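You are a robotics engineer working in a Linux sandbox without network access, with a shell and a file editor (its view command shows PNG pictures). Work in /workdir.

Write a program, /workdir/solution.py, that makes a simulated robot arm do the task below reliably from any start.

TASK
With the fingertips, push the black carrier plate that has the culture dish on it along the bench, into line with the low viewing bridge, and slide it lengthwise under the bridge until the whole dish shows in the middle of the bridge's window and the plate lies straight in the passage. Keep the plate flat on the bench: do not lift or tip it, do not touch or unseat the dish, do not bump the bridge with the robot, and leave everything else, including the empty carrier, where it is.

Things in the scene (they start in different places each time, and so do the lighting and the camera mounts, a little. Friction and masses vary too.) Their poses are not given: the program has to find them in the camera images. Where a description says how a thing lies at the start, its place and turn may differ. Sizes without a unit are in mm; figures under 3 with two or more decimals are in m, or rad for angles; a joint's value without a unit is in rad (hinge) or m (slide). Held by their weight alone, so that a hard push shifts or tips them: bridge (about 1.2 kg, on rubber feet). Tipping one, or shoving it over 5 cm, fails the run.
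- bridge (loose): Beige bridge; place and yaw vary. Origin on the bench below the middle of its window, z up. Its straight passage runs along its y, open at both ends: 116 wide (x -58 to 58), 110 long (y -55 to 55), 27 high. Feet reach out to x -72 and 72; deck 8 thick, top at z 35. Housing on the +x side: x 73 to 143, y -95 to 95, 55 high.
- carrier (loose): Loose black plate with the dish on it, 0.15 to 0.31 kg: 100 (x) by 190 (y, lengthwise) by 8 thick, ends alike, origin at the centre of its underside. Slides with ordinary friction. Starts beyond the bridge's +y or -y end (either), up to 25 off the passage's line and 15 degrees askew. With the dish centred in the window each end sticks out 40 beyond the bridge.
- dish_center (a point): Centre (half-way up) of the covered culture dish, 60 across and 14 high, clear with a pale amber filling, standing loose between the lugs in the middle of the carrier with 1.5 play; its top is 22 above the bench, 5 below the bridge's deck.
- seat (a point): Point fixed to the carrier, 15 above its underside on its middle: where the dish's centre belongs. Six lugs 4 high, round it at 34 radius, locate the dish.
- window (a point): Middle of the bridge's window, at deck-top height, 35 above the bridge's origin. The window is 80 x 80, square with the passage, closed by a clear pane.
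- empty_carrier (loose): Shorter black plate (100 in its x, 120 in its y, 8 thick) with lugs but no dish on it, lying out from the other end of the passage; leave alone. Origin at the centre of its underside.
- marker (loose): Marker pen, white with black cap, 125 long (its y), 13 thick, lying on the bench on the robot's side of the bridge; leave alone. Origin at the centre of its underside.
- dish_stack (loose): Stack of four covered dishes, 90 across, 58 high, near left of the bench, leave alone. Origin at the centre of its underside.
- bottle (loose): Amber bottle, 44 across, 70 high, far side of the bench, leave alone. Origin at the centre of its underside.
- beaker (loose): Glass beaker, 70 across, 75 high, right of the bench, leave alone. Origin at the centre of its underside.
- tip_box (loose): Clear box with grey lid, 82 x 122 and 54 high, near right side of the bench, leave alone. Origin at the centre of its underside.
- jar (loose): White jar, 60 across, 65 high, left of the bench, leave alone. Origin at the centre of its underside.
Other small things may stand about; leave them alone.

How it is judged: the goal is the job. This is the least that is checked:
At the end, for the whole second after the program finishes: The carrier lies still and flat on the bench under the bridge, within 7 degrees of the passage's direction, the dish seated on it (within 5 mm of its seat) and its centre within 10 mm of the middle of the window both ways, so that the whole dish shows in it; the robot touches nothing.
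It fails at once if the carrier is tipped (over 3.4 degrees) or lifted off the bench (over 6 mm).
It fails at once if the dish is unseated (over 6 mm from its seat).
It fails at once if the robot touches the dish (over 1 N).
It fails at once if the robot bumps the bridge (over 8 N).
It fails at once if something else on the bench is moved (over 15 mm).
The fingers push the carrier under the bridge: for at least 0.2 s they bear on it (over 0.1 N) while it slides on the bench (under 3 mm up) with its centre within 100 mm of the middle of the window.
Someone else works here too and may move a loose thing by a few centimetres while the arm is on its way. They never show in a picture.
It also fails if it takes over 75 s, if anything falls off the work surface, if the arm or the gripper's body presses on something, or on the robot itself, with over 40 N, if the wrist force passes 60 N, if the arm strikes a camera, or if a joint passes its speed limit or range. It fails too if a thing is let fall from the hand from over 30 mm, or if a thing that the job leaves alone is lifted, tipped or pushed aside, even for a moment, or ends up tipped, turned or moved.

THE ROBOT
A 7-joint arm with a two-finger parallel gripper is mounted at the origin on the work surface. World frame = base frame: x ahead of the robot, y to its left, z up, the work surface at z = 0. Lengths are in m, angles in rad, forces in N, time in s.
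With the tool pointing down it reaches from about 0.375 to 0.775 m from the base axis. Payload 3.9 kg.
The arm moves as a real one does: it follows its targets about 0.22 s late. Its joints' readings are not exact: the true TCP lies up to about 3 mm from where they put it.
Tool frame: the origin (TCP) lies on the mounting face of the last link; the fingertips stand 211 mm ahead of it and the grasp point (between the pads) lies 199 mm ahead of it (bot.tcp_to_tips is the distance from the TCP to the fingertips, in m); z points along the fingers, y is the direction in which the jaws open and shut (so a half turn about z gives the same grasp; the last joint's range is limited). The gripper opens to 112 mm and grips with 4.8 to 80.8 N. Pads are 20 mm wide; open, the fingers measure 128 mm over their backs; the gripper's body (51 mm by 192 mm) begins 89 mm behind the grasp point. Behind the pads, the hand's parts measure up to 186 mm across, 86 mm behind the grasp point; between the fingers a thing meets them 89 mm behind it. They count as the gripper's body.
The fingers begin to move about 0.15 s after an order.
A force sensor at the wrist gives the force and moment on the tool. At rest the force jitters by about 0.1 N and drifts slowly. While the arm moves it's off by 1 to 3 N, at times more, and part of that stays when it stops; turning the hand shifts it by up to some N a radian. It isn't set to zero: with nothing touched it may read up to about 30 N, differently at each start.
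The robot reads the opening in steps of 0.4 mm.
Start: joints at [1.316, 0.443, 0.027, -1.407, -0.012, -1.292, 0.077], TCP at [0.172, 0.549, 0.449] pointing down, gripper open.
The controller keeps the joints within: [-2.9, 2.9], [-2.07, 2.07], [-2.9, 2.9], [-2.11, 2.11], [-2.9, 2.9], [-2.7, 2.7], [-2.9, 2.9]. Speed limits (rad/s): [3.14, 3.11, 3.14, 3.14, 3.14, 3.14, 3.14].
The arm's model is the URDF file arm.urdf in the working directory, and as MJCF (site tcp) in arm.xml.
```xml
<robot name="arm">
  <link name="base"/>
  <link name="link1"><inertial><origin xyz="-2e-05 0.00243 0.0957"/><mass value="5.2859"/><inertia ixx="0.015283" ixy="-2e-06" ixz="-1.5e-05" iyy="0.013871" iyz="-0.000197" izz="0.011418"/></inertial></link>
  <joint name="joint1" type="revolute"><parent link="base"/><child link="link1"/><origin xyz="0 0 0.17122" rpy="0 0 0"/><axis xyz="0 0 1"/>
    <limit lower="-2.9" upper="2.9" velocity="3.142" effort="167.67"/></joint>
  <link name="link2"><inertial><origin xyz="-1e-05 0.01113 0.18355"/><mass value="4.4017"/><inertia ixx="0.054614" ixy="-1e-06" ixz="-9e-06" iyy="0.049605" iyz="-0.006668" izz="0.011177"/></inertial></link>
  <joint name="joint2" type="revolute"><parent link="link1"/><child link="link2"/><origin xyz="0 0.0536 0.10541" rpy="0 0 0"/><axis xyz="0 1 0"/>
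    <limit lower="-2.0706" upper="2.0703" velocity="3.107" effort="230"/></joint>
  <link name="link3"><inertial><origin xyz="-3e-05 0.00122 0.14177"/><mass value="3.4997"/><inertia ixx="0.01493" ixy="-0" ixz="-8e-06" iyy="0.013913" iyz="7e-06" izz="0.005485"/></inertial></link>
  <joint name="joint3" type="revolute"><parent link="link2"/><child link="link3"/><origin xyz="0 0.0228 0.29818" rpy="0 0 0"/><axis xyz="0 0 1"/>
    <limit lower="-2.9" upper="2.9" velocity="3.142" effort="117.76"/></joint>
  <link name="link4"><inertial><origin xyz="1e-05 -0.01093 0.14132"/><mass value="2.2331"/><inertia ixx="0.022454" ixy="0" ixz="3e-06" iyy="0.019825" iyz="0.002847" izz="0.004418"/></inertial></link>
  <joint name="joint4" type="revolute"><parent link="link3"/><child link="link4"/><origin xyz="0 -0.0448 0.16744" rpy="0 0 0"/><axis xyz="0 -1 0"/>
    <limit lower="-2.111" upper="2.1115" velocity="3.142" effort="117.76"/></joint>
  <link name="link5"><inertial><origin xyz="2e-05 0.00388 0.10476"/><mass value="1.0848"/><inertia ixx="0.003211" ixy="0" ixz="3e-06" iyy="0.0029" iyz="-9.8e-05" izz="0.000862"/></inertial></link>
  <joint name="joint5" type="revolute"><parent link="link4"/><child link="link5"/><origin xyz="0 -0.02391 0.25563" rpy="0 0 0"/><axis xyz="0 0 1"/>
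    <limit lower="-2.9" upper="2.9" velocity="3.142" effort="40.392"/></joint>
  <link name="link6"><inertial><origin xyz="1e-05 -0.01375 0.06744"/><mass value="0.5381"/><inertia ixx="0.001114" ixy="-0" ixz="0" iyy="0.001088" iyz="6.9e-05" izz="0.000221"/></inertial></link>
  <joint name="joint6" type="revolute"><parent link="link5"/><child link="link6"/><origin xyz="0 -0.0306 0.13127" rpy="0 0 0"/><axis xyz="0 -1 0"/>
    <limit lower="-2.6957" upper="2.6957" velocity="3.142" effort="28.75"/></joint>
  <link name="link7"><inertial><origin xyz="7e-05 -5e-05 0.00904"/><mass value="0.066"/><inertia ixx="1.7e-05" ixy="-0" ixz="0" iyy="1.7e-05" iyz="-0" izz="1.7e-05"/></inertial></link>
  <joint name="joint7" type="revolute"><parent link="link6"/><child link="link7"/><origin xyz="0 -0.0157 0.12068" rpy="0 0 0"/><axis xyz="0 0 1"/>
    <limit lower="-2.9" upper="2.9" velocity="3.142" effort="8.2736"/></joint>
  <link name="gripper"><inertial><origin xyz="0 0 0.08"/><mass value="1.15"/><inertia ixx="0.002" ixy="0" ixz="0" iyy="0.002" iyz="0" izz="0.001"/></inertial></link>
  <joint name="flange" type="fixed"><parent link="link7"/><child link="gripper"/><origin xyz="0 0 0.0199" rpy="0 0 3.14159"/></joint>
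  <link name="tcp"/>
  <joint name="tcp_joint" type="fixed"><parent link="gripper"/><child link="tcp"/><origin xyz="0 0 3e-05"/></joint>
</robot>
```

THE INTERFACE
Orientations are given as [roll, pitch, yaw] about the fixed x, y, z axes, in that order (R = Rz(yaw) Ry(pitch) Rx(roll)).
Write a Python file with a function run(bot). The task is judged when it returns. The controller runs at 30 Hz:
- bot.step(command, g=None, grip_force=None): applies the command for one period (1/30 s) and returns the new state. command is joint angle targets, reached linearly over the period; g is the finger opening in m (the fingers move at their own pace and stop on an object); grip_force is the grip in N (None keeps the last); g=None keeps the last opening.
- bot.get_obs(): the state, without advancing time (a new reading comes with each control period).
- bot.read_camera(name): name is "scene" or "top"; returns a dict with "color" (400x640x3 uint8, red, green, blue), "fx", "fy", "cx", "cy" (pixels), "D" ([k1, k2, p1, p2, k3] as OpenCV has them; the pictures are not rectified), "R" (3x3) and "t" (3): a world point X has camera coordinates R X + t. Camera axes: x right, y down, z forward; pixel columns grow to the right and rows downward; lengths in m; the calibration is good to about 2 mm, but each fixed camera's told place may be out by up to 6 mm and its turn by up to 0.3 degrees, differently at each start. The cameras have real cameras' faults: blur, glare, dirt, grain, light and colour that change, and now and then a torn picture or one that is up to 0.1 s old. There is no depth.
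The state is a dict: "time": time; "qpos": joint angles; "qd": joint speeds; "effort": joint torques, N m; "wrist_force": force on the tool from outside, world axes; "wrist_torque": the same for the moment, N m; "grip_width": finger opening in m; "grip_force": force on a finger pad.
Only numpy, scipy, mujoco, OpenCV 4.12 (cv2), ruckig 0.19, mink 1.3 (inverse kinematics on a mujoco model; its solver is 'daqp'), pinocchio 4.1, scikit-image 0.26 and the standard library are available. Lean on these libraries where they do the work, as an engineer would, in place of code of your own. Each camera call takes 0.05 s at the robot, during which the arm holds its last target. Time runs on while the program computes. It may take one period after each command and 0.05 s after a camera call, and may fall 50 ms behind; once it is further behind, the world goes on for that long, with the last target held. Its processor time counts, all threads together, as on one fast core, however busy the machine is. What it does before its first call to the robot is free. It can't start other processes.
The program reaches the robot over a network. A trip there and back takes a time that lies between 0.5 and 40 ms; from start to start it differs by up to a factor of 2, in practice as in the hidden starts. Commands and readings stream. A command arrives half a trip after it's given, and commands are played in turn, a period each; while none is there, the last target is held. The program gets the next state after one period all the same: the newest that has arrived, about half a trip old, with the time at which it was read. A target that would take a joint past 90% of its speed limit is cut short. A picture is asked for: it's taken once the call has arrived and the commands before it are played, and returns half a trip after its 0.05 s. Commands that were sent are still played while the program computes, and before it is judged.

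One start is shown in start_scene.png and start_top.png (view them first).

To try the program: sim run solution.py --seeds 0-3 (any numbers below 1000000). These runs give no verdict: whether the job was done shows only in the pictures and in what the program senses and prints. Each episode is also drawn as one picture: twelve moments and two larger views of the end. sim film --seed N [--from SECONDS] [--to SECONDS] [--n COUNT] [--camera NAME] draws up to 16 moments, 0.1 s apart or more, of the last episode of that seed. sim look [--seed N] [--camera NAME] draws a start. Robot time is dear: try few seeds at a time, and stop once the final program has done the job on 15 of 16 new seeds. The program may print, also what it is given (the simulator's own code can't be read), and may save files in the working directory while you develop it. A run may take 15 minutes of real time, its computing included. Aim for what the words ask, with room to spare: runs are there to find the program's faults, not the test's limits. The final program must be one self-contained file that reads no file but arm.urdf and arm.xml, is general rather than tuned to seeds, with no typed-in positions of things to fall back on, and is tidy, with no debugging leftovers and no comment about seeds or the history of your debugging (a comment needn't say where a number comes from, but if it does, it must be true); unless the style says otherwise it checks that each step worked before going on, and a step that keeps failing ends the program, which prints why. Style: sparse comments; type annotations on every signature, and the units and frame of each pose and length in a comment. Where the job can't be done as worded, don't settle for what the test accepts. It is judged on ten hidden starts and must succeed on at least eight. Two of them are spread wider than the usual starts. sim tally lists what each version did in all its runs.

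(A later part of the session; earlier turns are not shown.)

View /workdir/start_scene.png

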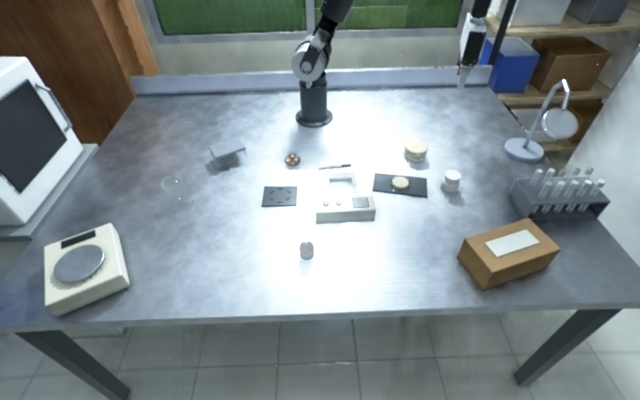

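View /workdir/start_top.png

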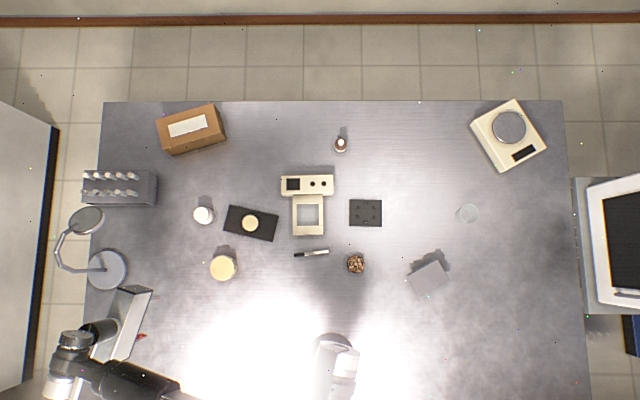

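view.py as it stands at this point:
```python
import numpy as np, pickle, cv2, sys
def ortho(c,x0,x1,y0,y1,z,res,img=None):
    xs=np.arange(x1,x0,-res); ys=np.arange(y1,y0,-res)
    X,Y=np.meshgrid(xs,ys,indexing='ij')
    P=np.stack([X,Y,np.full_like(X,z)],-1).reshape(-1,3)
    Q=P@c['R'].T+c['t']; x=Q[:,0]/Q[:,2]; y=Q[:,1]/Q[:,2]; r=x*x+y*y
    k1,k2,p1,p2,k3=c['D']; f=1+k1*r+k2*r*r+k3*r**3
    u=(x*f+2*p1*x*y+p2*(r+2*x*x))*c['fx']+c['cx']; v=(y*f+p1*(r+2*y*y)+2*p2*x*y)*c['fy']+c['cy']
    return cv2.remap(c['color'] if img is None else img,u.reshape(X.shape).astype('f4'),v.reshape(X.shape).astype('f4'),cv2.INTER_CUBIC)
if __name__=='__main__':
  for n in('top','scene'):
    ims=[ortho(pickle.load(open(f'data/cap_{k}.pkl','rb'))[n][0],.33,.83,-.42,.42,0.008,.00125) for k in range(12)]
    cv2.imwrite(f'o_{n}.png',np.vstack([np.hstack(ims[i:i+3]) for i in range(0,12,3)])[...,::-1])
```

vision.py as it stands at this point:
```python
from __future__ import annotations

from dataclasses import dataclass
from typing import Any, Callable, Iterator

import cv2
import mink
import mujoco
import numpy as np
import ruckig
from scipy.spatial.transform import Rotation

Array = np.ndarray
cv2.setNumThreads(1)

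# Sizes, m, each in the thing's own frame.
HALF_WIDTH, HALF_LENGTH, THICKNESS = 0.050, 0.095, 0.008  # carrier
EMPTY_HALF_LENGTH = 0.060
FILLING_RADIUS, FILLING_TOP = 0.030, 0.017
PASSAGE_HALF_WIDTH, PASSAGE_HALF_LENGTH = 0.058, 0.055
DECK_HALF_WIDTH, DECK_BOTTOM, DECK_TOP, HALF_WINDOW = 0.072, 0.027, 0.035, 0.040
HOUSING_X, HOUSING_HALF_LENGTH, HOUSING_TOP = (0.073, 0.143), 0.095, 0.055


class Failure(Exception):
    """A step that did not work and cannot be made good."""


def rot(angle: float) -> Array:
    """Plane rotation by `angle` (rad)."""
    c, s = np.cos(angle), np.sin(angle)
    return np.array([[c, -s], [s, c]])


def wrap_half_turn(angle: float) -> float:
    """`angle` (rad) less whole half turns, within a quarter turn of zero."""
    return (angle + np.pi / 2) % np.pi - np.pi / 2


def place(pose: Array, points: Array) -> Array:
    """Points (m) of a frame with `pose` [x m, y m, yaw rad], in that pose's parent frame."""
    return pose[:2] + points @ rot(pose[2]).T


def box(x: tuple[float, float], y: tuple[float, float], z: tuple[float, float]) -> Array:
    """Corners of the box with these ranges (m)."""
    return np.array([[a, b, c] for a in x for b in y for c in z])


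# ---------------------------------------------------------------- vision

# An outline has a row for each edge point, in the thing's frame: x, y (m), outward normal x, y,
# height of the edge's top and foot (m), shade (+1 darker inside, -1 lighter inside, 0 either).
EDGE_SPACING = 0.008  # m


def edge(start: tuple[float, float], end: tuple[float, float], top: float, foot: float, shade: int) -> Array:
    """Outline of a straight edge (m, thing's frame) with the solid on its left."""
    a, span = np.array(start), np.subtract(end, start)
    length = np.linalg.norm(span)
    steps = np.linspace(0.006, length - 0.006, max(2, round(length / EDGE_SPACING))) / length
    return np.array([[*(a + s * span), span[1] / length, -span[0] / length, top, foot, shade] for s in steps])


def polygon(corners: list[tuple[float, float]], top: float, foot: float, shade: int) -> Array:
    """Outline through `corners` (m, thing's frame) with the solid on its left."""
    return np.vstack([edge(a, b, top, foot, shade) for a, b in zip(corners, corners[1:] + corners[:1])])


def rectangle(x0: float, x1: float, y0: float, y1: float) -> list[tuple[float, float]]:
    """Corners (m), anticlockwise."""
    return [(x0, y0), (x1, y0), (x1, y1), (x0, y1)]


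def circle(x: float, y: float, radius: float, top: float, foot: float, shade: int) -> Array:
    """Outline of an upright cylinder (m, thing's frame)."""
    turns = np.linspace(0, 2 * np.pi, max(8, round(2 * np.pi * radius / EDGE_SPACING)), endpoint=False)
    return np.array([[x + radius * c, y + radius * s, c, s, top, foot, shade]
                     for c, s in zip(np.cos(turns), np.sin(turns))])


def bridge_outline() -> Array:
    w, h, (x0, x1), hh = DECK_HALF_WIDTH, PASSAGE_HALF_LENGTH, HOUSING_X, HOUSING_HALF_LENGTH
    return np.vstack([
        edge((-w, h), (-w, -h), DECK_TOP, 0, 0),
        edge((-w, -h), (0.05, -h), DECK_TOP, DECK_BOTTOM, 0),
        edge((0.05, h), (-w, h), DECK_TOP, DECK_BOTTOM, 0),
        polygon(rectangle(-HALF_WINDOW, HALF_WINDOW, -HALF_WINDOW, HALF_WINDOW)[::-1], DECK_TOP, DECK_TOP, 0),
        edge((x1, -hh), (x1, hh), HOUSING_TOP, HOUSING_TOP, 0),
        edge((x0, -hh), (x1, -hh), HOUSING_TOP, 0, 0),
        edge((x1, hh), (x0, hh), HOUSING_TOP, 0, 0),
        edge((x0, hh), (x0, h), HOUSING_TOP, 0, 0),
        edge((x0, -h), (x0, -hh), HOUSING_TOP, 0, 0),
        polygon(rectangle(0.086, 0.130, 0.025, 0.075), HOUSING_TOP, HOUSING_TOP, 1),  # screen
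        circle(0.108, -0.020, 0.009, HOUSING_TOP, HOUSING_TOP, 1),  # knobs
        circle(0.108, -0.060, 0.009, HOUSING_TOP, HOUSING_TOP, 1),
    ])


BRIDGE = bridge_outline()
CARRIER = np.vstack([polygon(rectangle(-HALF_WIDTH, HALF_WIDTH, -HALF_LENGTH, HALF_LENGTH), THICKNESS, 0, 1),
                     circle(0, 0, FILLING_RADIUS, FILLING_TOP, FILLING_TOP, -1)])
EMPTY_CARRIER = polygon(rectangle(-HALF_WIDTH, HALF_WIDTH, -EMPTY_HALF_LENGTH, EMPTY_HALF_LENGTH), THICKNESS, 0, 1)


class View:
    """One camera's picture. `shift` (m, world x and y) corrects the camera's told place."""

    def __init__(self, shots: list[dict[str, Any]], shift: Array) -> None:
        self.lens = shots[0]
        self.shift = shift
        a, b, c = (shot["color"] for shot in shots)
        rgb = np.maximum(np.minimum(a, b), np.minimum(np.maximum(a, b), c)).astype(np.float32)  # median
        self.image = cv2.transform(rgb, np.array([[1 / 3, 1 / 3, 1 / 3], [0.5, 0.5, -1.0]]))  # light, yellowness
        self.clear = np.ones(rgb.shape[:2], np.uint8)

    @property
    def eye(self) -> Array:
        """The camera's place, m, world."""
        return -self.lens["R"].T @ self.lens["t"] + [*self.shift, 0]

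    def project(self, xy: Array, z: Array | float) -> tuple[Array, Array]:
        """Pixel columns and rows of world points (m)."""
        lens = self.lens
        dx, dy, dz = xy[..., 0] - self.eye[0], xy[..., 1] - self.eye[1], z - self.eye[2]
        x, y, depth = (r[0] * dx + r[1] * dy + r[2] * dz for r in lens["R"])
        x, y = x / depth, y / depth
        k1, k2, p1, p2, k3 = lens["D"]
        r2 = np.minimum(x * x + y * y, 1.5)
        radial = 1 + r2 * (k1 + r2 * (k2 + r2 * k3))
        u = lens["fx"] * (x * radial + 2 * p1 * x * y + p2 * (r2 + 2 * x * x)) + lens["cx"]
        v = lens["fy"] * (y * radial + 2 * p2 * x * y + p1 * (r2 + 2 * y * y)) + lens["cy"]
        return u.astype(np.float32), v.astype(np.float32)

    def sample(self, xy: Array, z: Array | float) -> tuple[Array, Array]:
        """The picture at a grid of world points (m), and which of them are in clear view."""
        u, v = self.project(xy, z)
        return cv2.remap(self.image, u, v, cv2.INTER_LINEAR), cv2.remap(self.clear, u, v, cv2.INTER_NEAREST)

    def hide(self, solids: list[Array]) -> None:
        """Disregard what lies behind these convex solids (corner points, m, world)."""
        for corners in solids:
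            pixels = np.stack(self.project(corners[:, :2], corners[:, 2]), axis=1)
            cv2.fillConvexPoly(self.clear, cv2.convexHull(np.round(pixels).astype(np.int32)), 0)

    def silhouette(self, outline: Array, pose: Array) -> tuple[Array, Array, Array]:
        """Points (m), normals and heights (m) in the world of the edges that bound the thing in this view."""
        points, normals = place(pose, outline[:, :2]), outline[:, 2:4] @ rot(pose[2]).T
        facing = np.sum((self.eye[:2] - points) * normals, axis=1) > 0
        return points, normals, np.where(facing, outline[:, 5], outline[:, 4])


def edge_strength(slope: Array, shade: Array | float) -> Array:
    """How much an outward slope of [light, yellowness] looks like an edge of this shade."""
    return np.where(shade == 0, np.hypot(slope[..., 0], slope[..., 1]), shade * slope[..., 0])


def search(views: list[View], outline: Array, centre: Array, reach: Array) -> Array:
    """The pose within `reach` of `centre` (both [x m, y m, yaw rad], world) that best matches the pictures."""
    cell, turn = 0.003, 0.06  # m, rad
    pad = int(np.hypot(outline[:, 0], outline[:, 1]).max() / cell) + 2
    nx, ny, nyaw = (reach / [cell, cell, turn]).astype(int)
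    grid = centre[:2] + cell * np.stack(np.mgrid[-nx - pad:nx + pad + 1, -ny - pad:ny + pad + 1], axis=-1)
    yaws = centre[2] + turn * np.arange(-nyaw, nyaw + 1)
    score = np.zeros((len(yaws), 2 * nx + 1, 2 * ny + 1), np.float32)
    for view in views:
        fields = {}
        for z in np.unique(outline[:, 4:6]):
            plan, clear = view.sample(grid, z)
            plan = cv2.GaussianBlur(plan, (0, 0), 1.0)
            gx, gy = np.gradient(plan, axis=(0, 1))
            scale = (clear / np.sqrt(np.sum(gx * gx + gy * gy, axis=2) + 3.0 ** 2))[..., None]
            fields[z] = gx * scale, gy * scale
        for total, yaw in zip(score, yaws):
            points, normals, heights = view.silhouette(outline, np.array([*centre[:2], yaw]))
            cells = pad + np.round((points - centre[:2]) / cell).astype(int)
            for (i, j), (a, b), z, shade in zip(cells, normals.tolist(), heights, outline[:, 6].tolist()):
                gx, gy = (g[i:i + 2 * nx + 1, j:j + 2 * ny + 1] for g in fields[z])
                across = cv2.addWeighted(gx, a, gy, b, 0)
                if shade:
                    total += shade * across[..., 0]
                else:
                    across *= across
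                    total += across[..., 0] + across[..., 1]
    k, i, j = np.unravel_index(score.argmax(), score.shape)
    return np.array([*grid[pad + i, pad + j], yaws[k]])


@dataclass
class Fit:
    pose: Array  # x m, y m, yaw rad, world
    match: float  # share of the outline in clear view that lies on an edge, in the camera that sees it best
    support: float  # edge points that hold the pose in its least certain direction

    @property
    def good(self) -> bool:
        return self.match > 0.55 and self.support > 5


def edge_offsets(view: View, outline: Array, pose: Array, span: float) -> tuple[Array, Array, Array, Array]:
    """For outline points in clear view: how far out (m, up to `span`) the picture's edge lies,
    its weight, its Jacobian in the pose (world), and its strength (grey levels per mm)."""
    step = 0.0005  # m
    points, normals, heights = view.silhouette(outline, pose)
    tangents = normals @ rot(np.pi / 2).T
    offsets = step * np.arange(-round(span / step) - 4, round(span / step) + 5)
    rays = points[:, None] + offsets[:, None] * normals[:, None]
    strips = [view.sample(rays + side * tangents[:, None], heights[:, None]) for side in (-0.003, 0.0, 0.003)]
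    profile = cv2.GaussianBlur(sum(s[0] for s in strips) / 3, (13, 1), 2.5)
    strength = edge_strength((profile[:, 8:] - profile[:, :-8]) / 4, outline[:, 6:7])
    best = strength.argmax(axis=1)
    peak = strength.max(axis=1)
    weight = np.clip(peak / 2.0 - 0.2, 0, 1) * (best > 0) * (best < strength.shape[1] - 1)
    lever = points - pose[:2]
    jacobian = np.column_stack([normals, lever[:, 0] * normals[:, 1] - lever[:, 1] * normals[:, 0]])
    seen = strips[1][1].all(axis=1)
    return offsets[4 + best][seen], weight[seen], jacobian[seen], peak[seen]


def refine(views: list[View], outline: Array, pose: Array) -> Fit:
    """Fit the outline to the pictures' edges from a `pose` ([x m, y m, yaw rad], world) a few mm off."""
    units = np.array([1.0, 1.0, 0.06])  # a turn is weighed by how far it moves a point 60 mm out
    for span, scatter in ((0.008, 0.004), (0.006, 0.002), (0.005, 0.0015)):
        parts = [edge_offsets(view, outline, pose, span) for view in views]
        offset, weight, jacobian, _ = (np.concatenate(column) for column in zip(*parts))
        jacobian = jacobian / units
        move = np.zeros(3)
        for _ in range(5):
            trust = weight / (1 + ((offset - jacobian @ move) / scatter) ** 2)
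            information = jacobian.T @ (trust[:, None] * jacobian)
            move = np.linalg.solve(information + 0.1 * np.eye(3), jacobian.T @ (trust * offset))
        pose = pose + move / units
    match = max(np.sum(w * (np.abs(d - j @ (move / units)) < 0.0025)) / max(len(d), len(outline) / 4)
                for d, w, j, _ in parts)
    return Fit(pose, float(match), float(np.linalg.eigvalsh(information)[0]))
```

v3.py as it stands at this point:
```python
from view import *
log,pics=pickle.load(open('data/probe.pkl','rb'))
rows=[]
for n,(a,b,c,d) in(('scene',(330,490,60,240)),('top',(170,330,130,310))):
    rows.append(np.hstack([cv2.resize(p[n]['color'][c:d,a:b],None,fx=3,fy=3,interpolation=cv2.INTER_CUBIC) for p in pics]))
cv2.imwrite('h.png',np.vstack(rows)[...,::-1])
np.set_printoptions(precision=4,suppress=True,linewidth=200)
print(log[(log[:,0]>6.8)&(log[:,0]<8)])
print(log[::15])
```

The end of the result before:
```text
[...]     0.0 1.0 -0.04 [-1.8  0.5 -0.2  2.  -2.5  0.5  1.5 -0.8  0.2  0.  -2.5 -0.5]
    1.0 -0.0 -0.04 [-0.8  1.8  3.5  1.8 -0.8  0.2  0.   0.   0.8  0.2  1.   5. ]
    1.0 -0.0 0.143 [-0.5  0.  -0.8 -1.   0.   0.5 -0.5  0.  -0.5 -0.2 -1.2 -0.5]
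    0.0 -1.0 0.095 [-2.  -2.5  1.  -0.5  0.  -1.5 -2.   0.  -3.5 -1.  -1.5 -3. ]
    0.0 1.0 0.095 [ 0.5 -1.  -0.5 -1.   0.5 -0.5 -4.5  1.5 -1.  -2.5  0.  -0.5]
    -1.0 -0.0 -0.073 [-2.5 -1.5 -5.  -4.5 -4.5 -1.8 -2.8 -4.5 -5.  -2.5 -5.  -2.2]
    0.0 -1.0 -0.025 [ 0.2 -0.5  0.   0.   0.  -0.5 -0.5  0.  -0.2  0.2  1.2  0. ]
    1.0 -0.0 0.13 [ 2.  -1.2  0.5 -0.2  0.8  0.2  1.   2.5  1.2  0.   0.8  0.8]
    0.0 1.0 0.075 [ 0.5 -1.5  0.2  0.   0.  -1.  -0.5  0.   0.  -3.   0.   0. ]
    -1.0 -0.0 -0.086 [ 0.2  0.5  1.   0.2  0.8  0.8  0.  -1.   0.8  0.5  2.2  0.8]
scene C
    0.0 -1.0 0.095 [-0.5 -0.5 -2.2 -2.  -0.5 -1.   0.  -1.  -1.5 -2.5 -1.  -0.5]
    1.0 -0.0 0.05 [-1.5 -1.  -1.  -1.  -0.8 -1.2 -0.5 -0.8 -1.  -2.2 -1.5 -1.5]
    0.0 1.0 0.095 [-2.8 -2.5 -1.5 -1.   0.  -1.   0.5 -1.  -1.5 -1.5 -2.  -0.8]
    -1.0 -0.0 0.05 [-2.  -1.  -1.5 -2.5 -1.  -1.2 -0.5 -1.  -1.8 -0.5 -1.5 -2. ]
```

```bash
cd /workdir; python3 - <<'E'
s=open('vision.py').read()
s=s.replace("0.030, 0.017","0.029, 0.017")
s=s.replace("""    w, h, (x0, x1), hh = DECK_HALF_WIDTH, PASSAGE_HALF_LENGTH, HOUSING_X, HOUSING_HALF_LENGTH
""","""    \"\"\"Outline of the deck, the window and the housing with its controls.\"\"\"
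    bevel = 0.0015  # m, by which the housing looks smaller than it is
    w, h = DECK_HALF_WIDTH, PASSAGE_HALF_LENGTH
    x0, x1, hh = HOUSING_X[0] + bevel, HOUSING_X[1] - bevel, HOUSING_HALF_LENGTH - bevel
""")
open('vision.py','w').write(s)
E
cat > rest.py <<'E'


# ---------------------------------------------------------------- arm

PERIOD = 1 / 30  # s
FINGER_HALF_WIDTH, FINGER_THICKNESS, MAX_OPENING = 0.010, 0.008, 0.112  # m
TRAVEL_HEIGHT, SKIM_HEIGHT = 0.100, 0.003  # m, fingertips over the bench

# Generous boxes round the robot's parts (m, each in its link's frame), to tell what it hides.
ROBOT_SOLIDS = [
    ("link2", box((-0.06, 0.06), (-0.05, 0.08), (0.0, 0.30))),
    ("link3", box((-0.06, 0.06), (-0.06, 0.06), (0.0, 0.20))),
    ("link4", box((-0.06, 0.06), (-0.07, 0.12), (-0.06, 0.06))),
    ("link4", box((-0.05, 0.05), (-0.07, 0.03), (0.0, 0.26))),
    ("link5", box((-0.045, 0.045), (-0.045, 0.045), (0.0, 0.13))),
    ("link6", box((-0.045, 0.045), (-0.05, 0.09), (-0.045, 0.045))),
    ("link6", box((-0.035, 0.035), (-0.05, 0.02), (0.0, 0.14))),
    ("gripper", box((-0.031, 0.031), (-0.102, 0.102), (0.0, 0.118))),
]


class Arm:
    """Moves the hand. A hand pose is [x, y, z of the point between the fingertips (m, world, as the joints
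    tell it), yaw of the hand's x (rad), lean of the wrist towards the hand's x (rad)]."""

    def __init__(self, bot: Any) -> None:
        self.bot = bot
        self.model = mujoco.MjModel.from_xml_path("arm.xml")
        self.data = mujoco.MjData(self.model)
        self.solver = mink.Configuration(self.model)
        self.reach = mink.FrameTask("tcp", "site", position_cost=1.0, orientation_cost=0.5, lm_damping=1e-3)
        self.posture = mink.PostureTask(self.model, cost=[0, 0, 0.003, 0, 0.003, 0, 0], gain=0.02)
        self.posture.set_target(np.zeros(7))
        self.limits = [mink.ConfigurationLimit(self.model, min_distance_from_limits=0.03)]
        self.state = bot.get_obs()
        self.solver.update(self.state["qpos"])
        self.opening = MAX_OPENING
        self.target = self.measured()

    def measured(self) -> Array:
        """The hand pose that the joints read."""
        self.data.qpos[:] = self.state["qpos"]
        mujoco.mj_kinematics(self.model, self.data)
        tcp = self.data.site("tcp")
        axes = tcp.xmat.reshape(3, 3)
        tips = tcp.xpos + self.bot.tcp_to_tips * axes[:, 2]
        return np.array([*tips, np.arctan2(axes[1, 0], axes[0, 0]), -np.arcsin(axes[2, 0])])

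    def solids(self) -> list[Array]:
        """Corner points (m, world) of boxes round the robot's parts."""
        self.measured()
        half = self.state["grip_width"] / 2
        fingers = [("gripper", box((-0.014, 0.014), (side * (half - 0.005), side * (half + 0.013)),
                                   (0.11, self.bot.tcp_to_tips))) for side in (-1, 1)]
        return [self.data.body(name).xpos + corners @ self.data.body(name).xmat.reshape(3, 3).T
                for name, corners in ROBOT_SOLIDS + fingers]

    def command(self, pose: Array) -> None:
        """Aim at a hand pose for one period."""
        axes = Rotation.from_euler("xyz", [np.pi, pose[4], pose[3]]).as_matrix()
        self.reach.set_target(mink.SE3.from_rotation_and_translation(
            mink.SO3.from_matrix(axes), pose[:3] - self.bot.tcp_to_tips * axes[:, 2]))
        for _ in range(2):
            change = mink.solve_ik(self.solver, [self.reach, self.posture], 1.0, "daqp", 1e-6, limits=self.limits)
            self.solver.integrate_inplace(change * min(1.0, 0.03 / (np.abs(change).max() + 1e-9)), 1.0)
        if np.linalg.norm(self.reach.compute_error(self.solver)[:3]) > 0.01:
            raise Failure(f"the hand cannot reach {np.round(pose[:3], 3)}")
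        self.state = self.bot.step(self.solver.q, self.opening)
        self.target = pose

    def follow(self, path: Iterator[Array], blocked: Callable[[Array], bool] | None = None) -> bool:
        """Follow hand poses and wait for the arm. If `blocked` holds for the change in wrist force
        (N, world), stop there and return False."""
        rest = self.state["wrist_force"]

        def with_wait() -> Iterator[Array]:
            yield from path
            for tick in range(20):
                if tick >= 7 and np.abs(self.state["qd"]).max() < 0.02:
                    return
                yield self.target

        for pose in with_wait():
            self.command(pose)
            if blocked and blocked(self.state["wrist_force"] - rest):
                self.command(np.array([*self.measured()[:3], *pose[3:]]))
                return False
        return True

    def move(self, goal: Array, speed: float, blocked: Callable[[Array], bool] | None = None) -> bool:
        """Go straight to a hand pose at up to `speed` (m/s); False if blocked on the way."""
        return self.follow(profile(self.target, goal, np.array([speed] * 3 + [1.0, 0.5])), blocked)

    def swing(self, goal: Array) -> None:
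        """Go to a hand pose on an arc round the base."""
        start, end = (np.array([np.hypot(p[0], p[1]), np.arctan2(p[1], p[0]), *p[2:]]) for p in (self.target, goal))
        self.follow(np.array([r * np.cos(a), r * np.sin(a), *rest])
                    for r, a, *rest in profile(start, end, np.array([0.3, 0.8, 0.25, 1.3, 0.5])))

    def rise(self) -> None:
        """Lift the fingertips straight up to travelling height."""
        if self.target[2] < TRAVEL_HEIGHT:
            self.move(np.array([*self.target[:2], TRAVEL_HEIGHT, *self.target[3:]]), 0.25)


def profile(start: Array, goal: Array, speeds: Array) -> Iterator[Array]:
    """A smooth straight move, a point for each period; `speeds` limits each coordinate (its unit per s)."""
    size = len(start)
    request, path = ruckig.InputParameter(size), ruckig.Trajectory(size)
    request.current_position, request.target_position = start.tolist(), goal.tolist()
    request.max_velocity = speeds.tolist()
    request.max_acceleration, request.max_jerk = (3 * speeds).tolist(), (25 * speeds).tolist()
    request.synchronization = ruckig.Synchronization.Phase
    ruckig.Ruckig(size).calculate(request, path)
    for time in np.arange(PERIOD, path.duration + PERIOD, PERIOD):
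        yield np.array(path.at_time(min(time, path.duration))[0])


# ---------------------------------------------------------------- the job

CAMERAS = ("top", "scene")
BRIDGE_SOLIDS = [  # m, bridge frame, a little oversize; the window is left open
    box((HOUSING_X[0] - 0.003, HOUSING_X[1]), (-0.098, 0.098), (0.0, HOUSING_TOP)),
    box((-DECK_HALF_WIDTH, -HALF_WINDOW), (-0.056, 0.056), (DECK_BOTTOM, DECK_TOP)),
    box((HALF_WINDOW, DECK_HALF_WIDTH), (-0.056, 0.056), (DECK_BOTTOM, DECK_TOP)),
    box((-DECK_HALF_WIDTH, DECK_HALF_WIDTH), (-0.056, -HALF_WINDOW), (DECK_BOTTOM, DECK_TOP)),
    box((-DECK_HALF_WIDTH, DECK_HALF_WIDTH), (HALF_WINDOW, 0.056), (DECK_BOTTOM, DECK_TOP)),
]


class Scene:
    """Keeps the poses ([x m, y m, yaw rad], world as the cameras see it) of the bridge and the carrier."""

    def __init__(self, arm: Arm) -> None:
        self.arm = arm
        self.shifts = np.zeros((len(CAMERAS), 2))  # m, world: corrections that make the cameras agree
        self.bridge = np.zeros(3)
        self.carrier = np.zeros(3)

    def views(self) -> list[View]:
        """Fresh pictures, without what the robot hides."""
        views = [View([self.arm.bot.read_camera(name) for _ in range(3)], shift)
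                 for name, shift in zip(CAMERAS, self.shifts)]
        for view in views:
            view.hide(self.arm.solids())
        return views

    def survey(self) -> bool:
        """Find both things anywhere in the arm's reach, and bring the two cameras to agree."""
        self.shifts = np.zeros_like(self.shifts)
        views = self.views()
        middle, reach = np.array([0.575, 0.0, 0.0]), np.array([0.25, 0.45, 0.85])
        found, differences, weights = [], [], []
        for outline in (BRIDGE, CARRIER):
            fits = [refine([view], outline, search([view], outline, middle, reach)) for view in views]
            best = max(fits, key=lambda fit: fit.match)
            if not best.good:
                return False
            top, front = (refine([view], outline, search([view], outline, best.pose, np.array([0.03, 0.03, 0.0])))
                          for view in views)
            if abs(top.pose[2] - front.pose[2]) < 0.04 and min(top.match, front.match) > 0.3:
                differences.append(front.pose[:2] - top.pose[:2])
                weights.append(min(top.match, front.match) ** 2)
            found.append(best.pose)
        if not differences:
            return False
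        self.shifts = np.outer([0.5, -0.5], np.average(differences, axis=0, weights=weights))
        self.bridge, self.carrier = found
        return self.update()

    def update(self) -> bool:
        """Find both things again near where they were; False if either is not seen well."""
        views = self.views()
        near = np.array([0.075, 0.075, 0.43])
        bridge = refine(views, BRIDGE, search(views, BRIDGE, self.bridge, near))
        if not bridge.good:
            return False
        for view in views:
            view.hide([np.column_stack([place(bridge.pose, s[:, :2]), s[:, 2]]) for s in BRIDGE_SOLIDS])
        carrier = refine(views, CARRIER, search(views, CARRIER, self.carrier, near))
        if not carrier.good:
            return False
        self.bridge, self.carrier = bridge.pose, carrier.pose
        return True


@dataclass
class Lie:
    """How the carrier lies in the lane: origin under the window, x the way it has to go, y to the left."""

    lane: Array  # x m, y m, yaw rad, world as the cameras see it
    along: float  # m, its centre, never positive
    aside: float  # m, its centre
    skew: float  # rad

    def offset(self, station: float) -> float:
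        """How far left of the lane (m) its axis is, `station` (m) ahead of its centre."""
        return self.aside + station * np.sin(self.skew)

    @property
    def misalignment(self) -> float:
        """How far off the lane (m) its worse end is."""
        return max(abs(self.offset(HALF_LENGTH)), abs(self.offset(-HALF_LENGTH)))

    @property
    def run_up(self) -> float:
        """From its leading end to the passage's mouth (m); negative once it is in."""
        return -self.along - HALF_LENGTH - PASSAGE_HALF_LENGTH

    def __str__(self) -> str:
        return (f"{-1000 * self.along:.1f} mm to go, {1000 * self.aside:+.1f} mm aside, "
                f"{np.degrees(self.skew):+.1f} deg askew")


STANDOFF = 0.014  # m, from the carrier to where the fingers come down
IN_LINE, CENTRED = 0.0045, 0.003  # m, tolerances across and along the lane
PUSH_SPEED, JAM_FORCE, TOUCH_FORCE = 0.045, 7.0, 3.0  # m/s, N, N
END_OPENING = 0.064  # m
TIME_LIMIT = 66.0  # s


class Job:
    """Lines the carrier up by pushing on its long sides, then pushes it home by its end."""

    def __init__(self, bot: Any) -> None:
        self.arm = Arm(bot)
        self.scene = Scene(self.arm)
        self.bias = np.zeros(2)  # m, world: a place as the joints tell it, less as the cameras see it
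        self.bench: float | None = None  # m, the bench's height as the joints tell it
        self.standoff = STANDOFF

    def lie(self) -> Lie:
        bridge, carrier = self.scene.bridge, self.scene.carrier
        apart = carrier[:2] - bridge[:2]
        heading = bridge[2] - np.copysign(np.pi / 2, apart @ rot(bridge[2])[:, 1])
        along, aside = apart @ rot(heading)
        return Lie(np.array([*bridge[:2], heading]), along, aside, wrap_half_turn(carrier[2] + np.pi / 2 - heading))

    def look(self) -> bool:
        """Update the scene with the hand where it is."""
        return self.scene.update() or self.scene.update()

    def look_from_aside(self) -> None:
        """Take the arm out of the cameras' way and update the scene."""
        self.arm.rise()
        bearing = np.arctan2(self.scene.carrier[1], self.scene.carrier[0])
        bearing += np.copysign(0.7, self.arm.target[1] - self.scene.bridge[1])
        self.arm.swing(np.array([0.5 * np.cos(bearing), 0.5 * np.sin(bearing), 0.24, self.arm.target[3], 0.0]))
        if not (self.look() or self.scene.survey()):
            raise Failure("the bridge or the carrier can no longer be made out")

    def gap(self, tips: Array, heading: float, opening: float) -> float:
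        """How far (m) fingers at `tips` (m, world as the cameras see it), `opening` (m) apart,
        can go along `heading` (rad) before one of them meets the carrier."""
        carrier = self.scene.carrier
        spread = opening / 2 + FINGER_THICKNESS
        corners = place(np.array([*tips, heading]), np.array([[FINGER_HALF_WIDTH, s] for s in (-spread, spread)]))
        local, way = (corners - carrier[:2]) @ rot(carrier[2]), rot(heading - carrier[2])[:, 0]
        k = np.abs(way).argmax()
        return float(np.min((-np.sign(way[k]) * (HALF_WIDTH, HALF_LENGTH)[k] - local[:, k]) / way[k]))

    def tips(self) -> Array:
        """Where the fingertips are, m, world as the cameras see it."""
        return self.arm.measured()[:2] - self.bias

    def land(self, aim: Array, heading: float, opening: float) -> bool:
        """Set the fingertips down, `opening` (m) apart, ready to push along `heading` (rad) on the line through
        `aim` (m, world as the cameras see it). False if things have moved meanwhile or are in the way."""
        arm, way = self.arm, rot(heading)[:, 0]
        spot = aim + way * (self.gap(aim, heading, opening) - self.standoff) + self.bias
        radius, bearing = np.linalg.norm(spot), np.arctan2(spot[1], spot[0])
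        yaw = bearing + wrap_half_turn(heading - bearing)
        outward = way @ spot / radius  # leaning over the carrier keeps the wrist within reach
        lean = np.clip(3 * outward * (np.clip(radius, 0.44, 0.78) - radius), 0, 0.25)
        pose = np.array([*spot, TRAVEL_HEIGHT, yaw, lean * np.cos(yaw - heading)])
        planned = np.array([self.scene.bridge, self.scene.carrier])

        def unchanged() -> bool:
            return bool(np.abs(([self.scene.bridge, self.scene.carrier] - planned) * [1, 1, 0.1]).max() < 0.005)

        def down(height: float, speed: float, force: float) -> bool:
            pose[2] = height + FINGER_HALF_WIDTH * np.sin(lean)
            return arm.move(pose.copy(), speed, lambda change: change[2] > force)

        arm.rise()
        arm.opening = opening
        if np.abs(arm.target - pose).max() > 0.001:
            arm.swing(pose.copy())
        if not self.look():
            self.look_from_aside()
            if unchanged():
                arm.swing(pose.copy())
        if not unchanged():
            print("something has been moved")
            return False
        free = down(0.016, 0.12, JAM_FORCE)
        if free and self.bench is None:
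            touched = not down(-0.006, 0.010, TOUCH_FORCE)
            height = arm.measured()[2] - FINGER_HALF_WIDTH * np.sin(lean)
            if not touched:
                raise Failure("the fingertips found no bench")
            free = height < 0.0045
            if free:
                self.bench = height
                down(height + 0.012, 0.05, np.inf)
        if not (free and down(self.bench + SKIM_HEIGHT, 0.025, TOUCH_FORCE + 1)):
            print("the fingertips came down on something")
            self.standoff += 0.005
            arm.rise()
            return False
        return not self.look() or unchanged()

    def push(self, heading: float, ahead: float, left: float = 0.0) -> bool:
        """Push `ahead` (m) along `heading` (rad) and `left` (m) across it, then look.
        False if the carrier jams or is lost from view."""
        arm, way = self.arm, rot(heading)[:, 0]
        before = self.scene.carrier.copy()
        goal = arm.target.copy()
        goal[:2] = arm.measured()[:2] + rot(heading) @ [ahead, left]
        goal[3] += wrap_half_turn(heading - goal[3])
        expected = way * max(0.0, ahead - self.gap(self.tips(), heading, arm.opening))
        if not arm.move(goal, PUSH_SPEED, lambda change: -change[:2] @ way > JAM_FORCE):
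            print("the push met resistance")
            return False
        self.scene.carrier = before + [*expected, 0]
        if not self.look():
            return False
        if (self.scene.carrier - before)[:2] @ way > 0.002:  # so the fingers are on its edge
            self.bias -= way * np.clip(self.gap(self.tips(), heading, arm.opening), -0.015, 0.015)
        return True

    def withdraw(self, heading: float) -> None:
        """Back away from a push along `heading` (rad), rise, and update the scene."""
        goal = self.arm.target.copy()
        goal[:2] -= 0.008 * rot(heading)[:, 0]
        goal[2] += 0.003
        self.arm.move(goal, 0.06)
        self.arm.rise()
        if not self.look():
            self.look_from_aside()

    def push_side(self) -> None:
        """Push the long side that stands out most until the carrier is parallel to the lane, and no further
        than that unless it has yet to reach the lane."""
        lie = self.lie()
        side = np.sign(lie.aside)
        heading = lie.lane[2] - side * np.pi / 2
        # The fingers' backs, m ahead of the carrier's centre: towards the end that stands out, clear of the bridge.
        span, last = MAX_OPENING + 2 * FINGER_THICKNESS, HALF_LENGTH - 0.016
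        front = min(span / 2 + side * lie.skew / 4, last, -lie.along - HOUSING_HALF_LENGTH - 0.016)
        if front < 0.02:
            raise Failure("the carrier is out of line, with no room for the fingers beside it")
        back = max(front - span, -last)
        front = min(max(front, back + span), -lie.along - HOUSING_HALF_LENGTH - 0.016)
        aim = place(lie.lane, np.array([lie.along + (front + back) / 2, lie.aside]))
        if not self.land(aim, heading, front - back - 2 * FINGER_THICKNESS):
            return
        for caution in (0.006, 0.0, 0.0):
            lie = self.lie()
            pivot = min(side * lie.offset(s * PIVOT) for s in (-1, 1))  # the end that stays put as it turns
            face = side * ((self.tips() - lie.lane[:2]) @ rot(lie.lane[2]))[1] - FINGER_HALF_WIDTH
            ahead = face - HALF_WIDTH - min(0.0, pivot) - caution
            if ahead < 0.0015 or not self.push(heading, ahead) or self.lie().misalignment < IN_LINE / 2:
                break
        self.withdraw(heading)

    def push_end(self) -> None:
        """Push the carrier home in stages, steering it onto the lane's middle."""
        lie = self.lie()
        heading = lie.lane[2]
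        if not self.land(place(lie.lane, np.array([lie.along, lie.offset(-HALF_LENGTH)])), heading, END_OPENING):
            return
        mouth = -HALF_LENGTH - PASSAGE_HALF_LENGTH
        for stop in (mouth - 0.012, mouth + 0.05, -0.02, 0.0, 0.0):  # m, the centre's place along the lane
            lie = self.lie()
            if np.cos(lie.lane[2] - heading) < 0 or lie.along > -CENTRED / 2:
                break
            if lie.run_up > 0 and lie.misalignment > IN_LINE + 0.001:
                break
            travel = stop - lie.along
            if stop < 0 and travel < 0.005:
                continue
            left = np.clip(-lie.offset(-HALF_LENGTH), -0.15 * travel, 0.15 * travel)
            if not self.push(lie.lane[2], travel + self.gap(self.tips(), lie.lane[2], END_OPENING), left):
                break
        self.withdraw(heading)

    def run(self) -> None:
        if not any(self.scene.survey() for _ in range(3)):
            raise Failure("the bridge and the carrier were not found")
        while self.arm.state["time"] < TIME_LIMIT:
            lie = self.lie()
            print(f"{self.arm.state['time']:.1f} s: {lie}")
            if lie.along > -CENTRED:
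                print("done")
                return
            if lie.run_up > -0.005 and lie.misalignment > IN_LINE:
                self.push_side()
            else:
                self.push_end()
        raise Failure("out of time")


PIVOT = 0.085


def run(bot: Any) -> None:
    try:
        Job(bot).run()
    except Failure as failure:
        print(f"stopped: {failure}")
E
cat vision.py rest.py > solution.py
cat > t2.py <<'E'
from solution import *
import pickle,time
log,pics=pickle.load(open('data/probe.pkl','rb'))
class Bot:
    tcp_to_tips=.211
    def __init__(s,q): s.q=np.array(q); s.h=[]
    def get_obs(s): return dict(qpos=s.q,qd=np.zeros(7),wrist_force=np.zeros(3),grip_width=.112,time=len(s.h)/30)
    def step(s,q,g=None): s.q=q.copy(); s.h.append(s.q); return s.get_obs()
ims=[]
for p in pics[:2]:
    a=Arm(Bot(p['q']))
    r=[]
    for n in CAMERAS:
        v=View([p[n]]*3,np.zeros(2)); v.hide(a.solids()); im=p[n]['color'].copy()
        im=cv2.resize(im,None,fx=2,fy=2); cs,_=cv2.findContours(1-v.clear,cv2.RETR_LIST,cv2.CHAIN_APPROX_NONE); cv2.drawContours(im,[c*2 for c in cs],-1,(255,0,0)); r.append(im[:,200:1100])
    ims.append(np.hstack(r))
cv2.imwrite('h.png',np.vstack(ims)[...,::-1])
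np.set_printoptions(precision=3,suppress=True,linewidth=200)
for x,y,x1,y1 in[(.44,-.3,.44,0),(.41,-.3,.41,0),(.39,.3,.39,0),(.37,-.3,.37,0),(.75,.3,.7,.3)]:
    b=Bot([1.316, 0.443, 0.027, -1.407, -0.012, -1.292, 0.077]); a=Arm(b); t=time.time()
    try:
        a.swing(np.array([x,y,.1,1.57,0])); a.move(np.array([x,y,.003,1.57,0]),.1); n=len(b.h); a.move(np.array([x1,y1,.003,1.57,0]),.045)
    except Failure as e: print(e)
    print(x,b.q,a.measured(),np.abs(np.diff(b.h[n:],axis=0)).max(0)*30,np.abs(np.diff(b.h,axis=0)).max()*30,(time.time()-t)/len(b.h))
E
python3 t2.py
```

View /workdir/h.png

```text
0.44 [ 0.088  0.518 -0.    -2.057  0.    -0.566 -1.483] [ 0.44  -0.     0.003  1.57   0.   ] [0.102 0.035 0.001 0.074 0.001 0.039 0.103] 0.9397862997588693 0.00017949362486106913
0.41 [ 0.258  0.533 -0.21  -2.081  0.205 -0.547 -1.669] [ 0.41  -0.     0.003  1.57   0.   ] [0.21  0.036 0.137 0.076 0.127 0.04  0.102] 0.9367528382070878 0.00017872592306005726
0.39 [ 0.412  0.577 -0.41  -2.081  0.419 -0.563 -1.868] [ 0.39  -0.     0.003  1.57   0.   ] [0.106 0.036 0.19  0.077 0.176 0.041 0.257] 1.194736930493125 0.00017444822523328993
0.37 [ 0.566  0.653 -0.626 -2.081  0.667 -0.614 -2.097] [ 0.37  -0.     0.003  1.57   0.   ] [0.274 0.041 0.228 0.078 0.212 0.041 0.107] 0.9325413389101165 0.00018137775055349688
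0.75 [ 0.456  1.054 -0.002 -0.92   0.002 -1.167 -1.115] [ 0.7    0.3    0.003  1.57  -0.   ] [0.026 0.132 0.006 0.285 0.006 0.153 0.024] 1.0934401351338818 0.0001823011832901194
```

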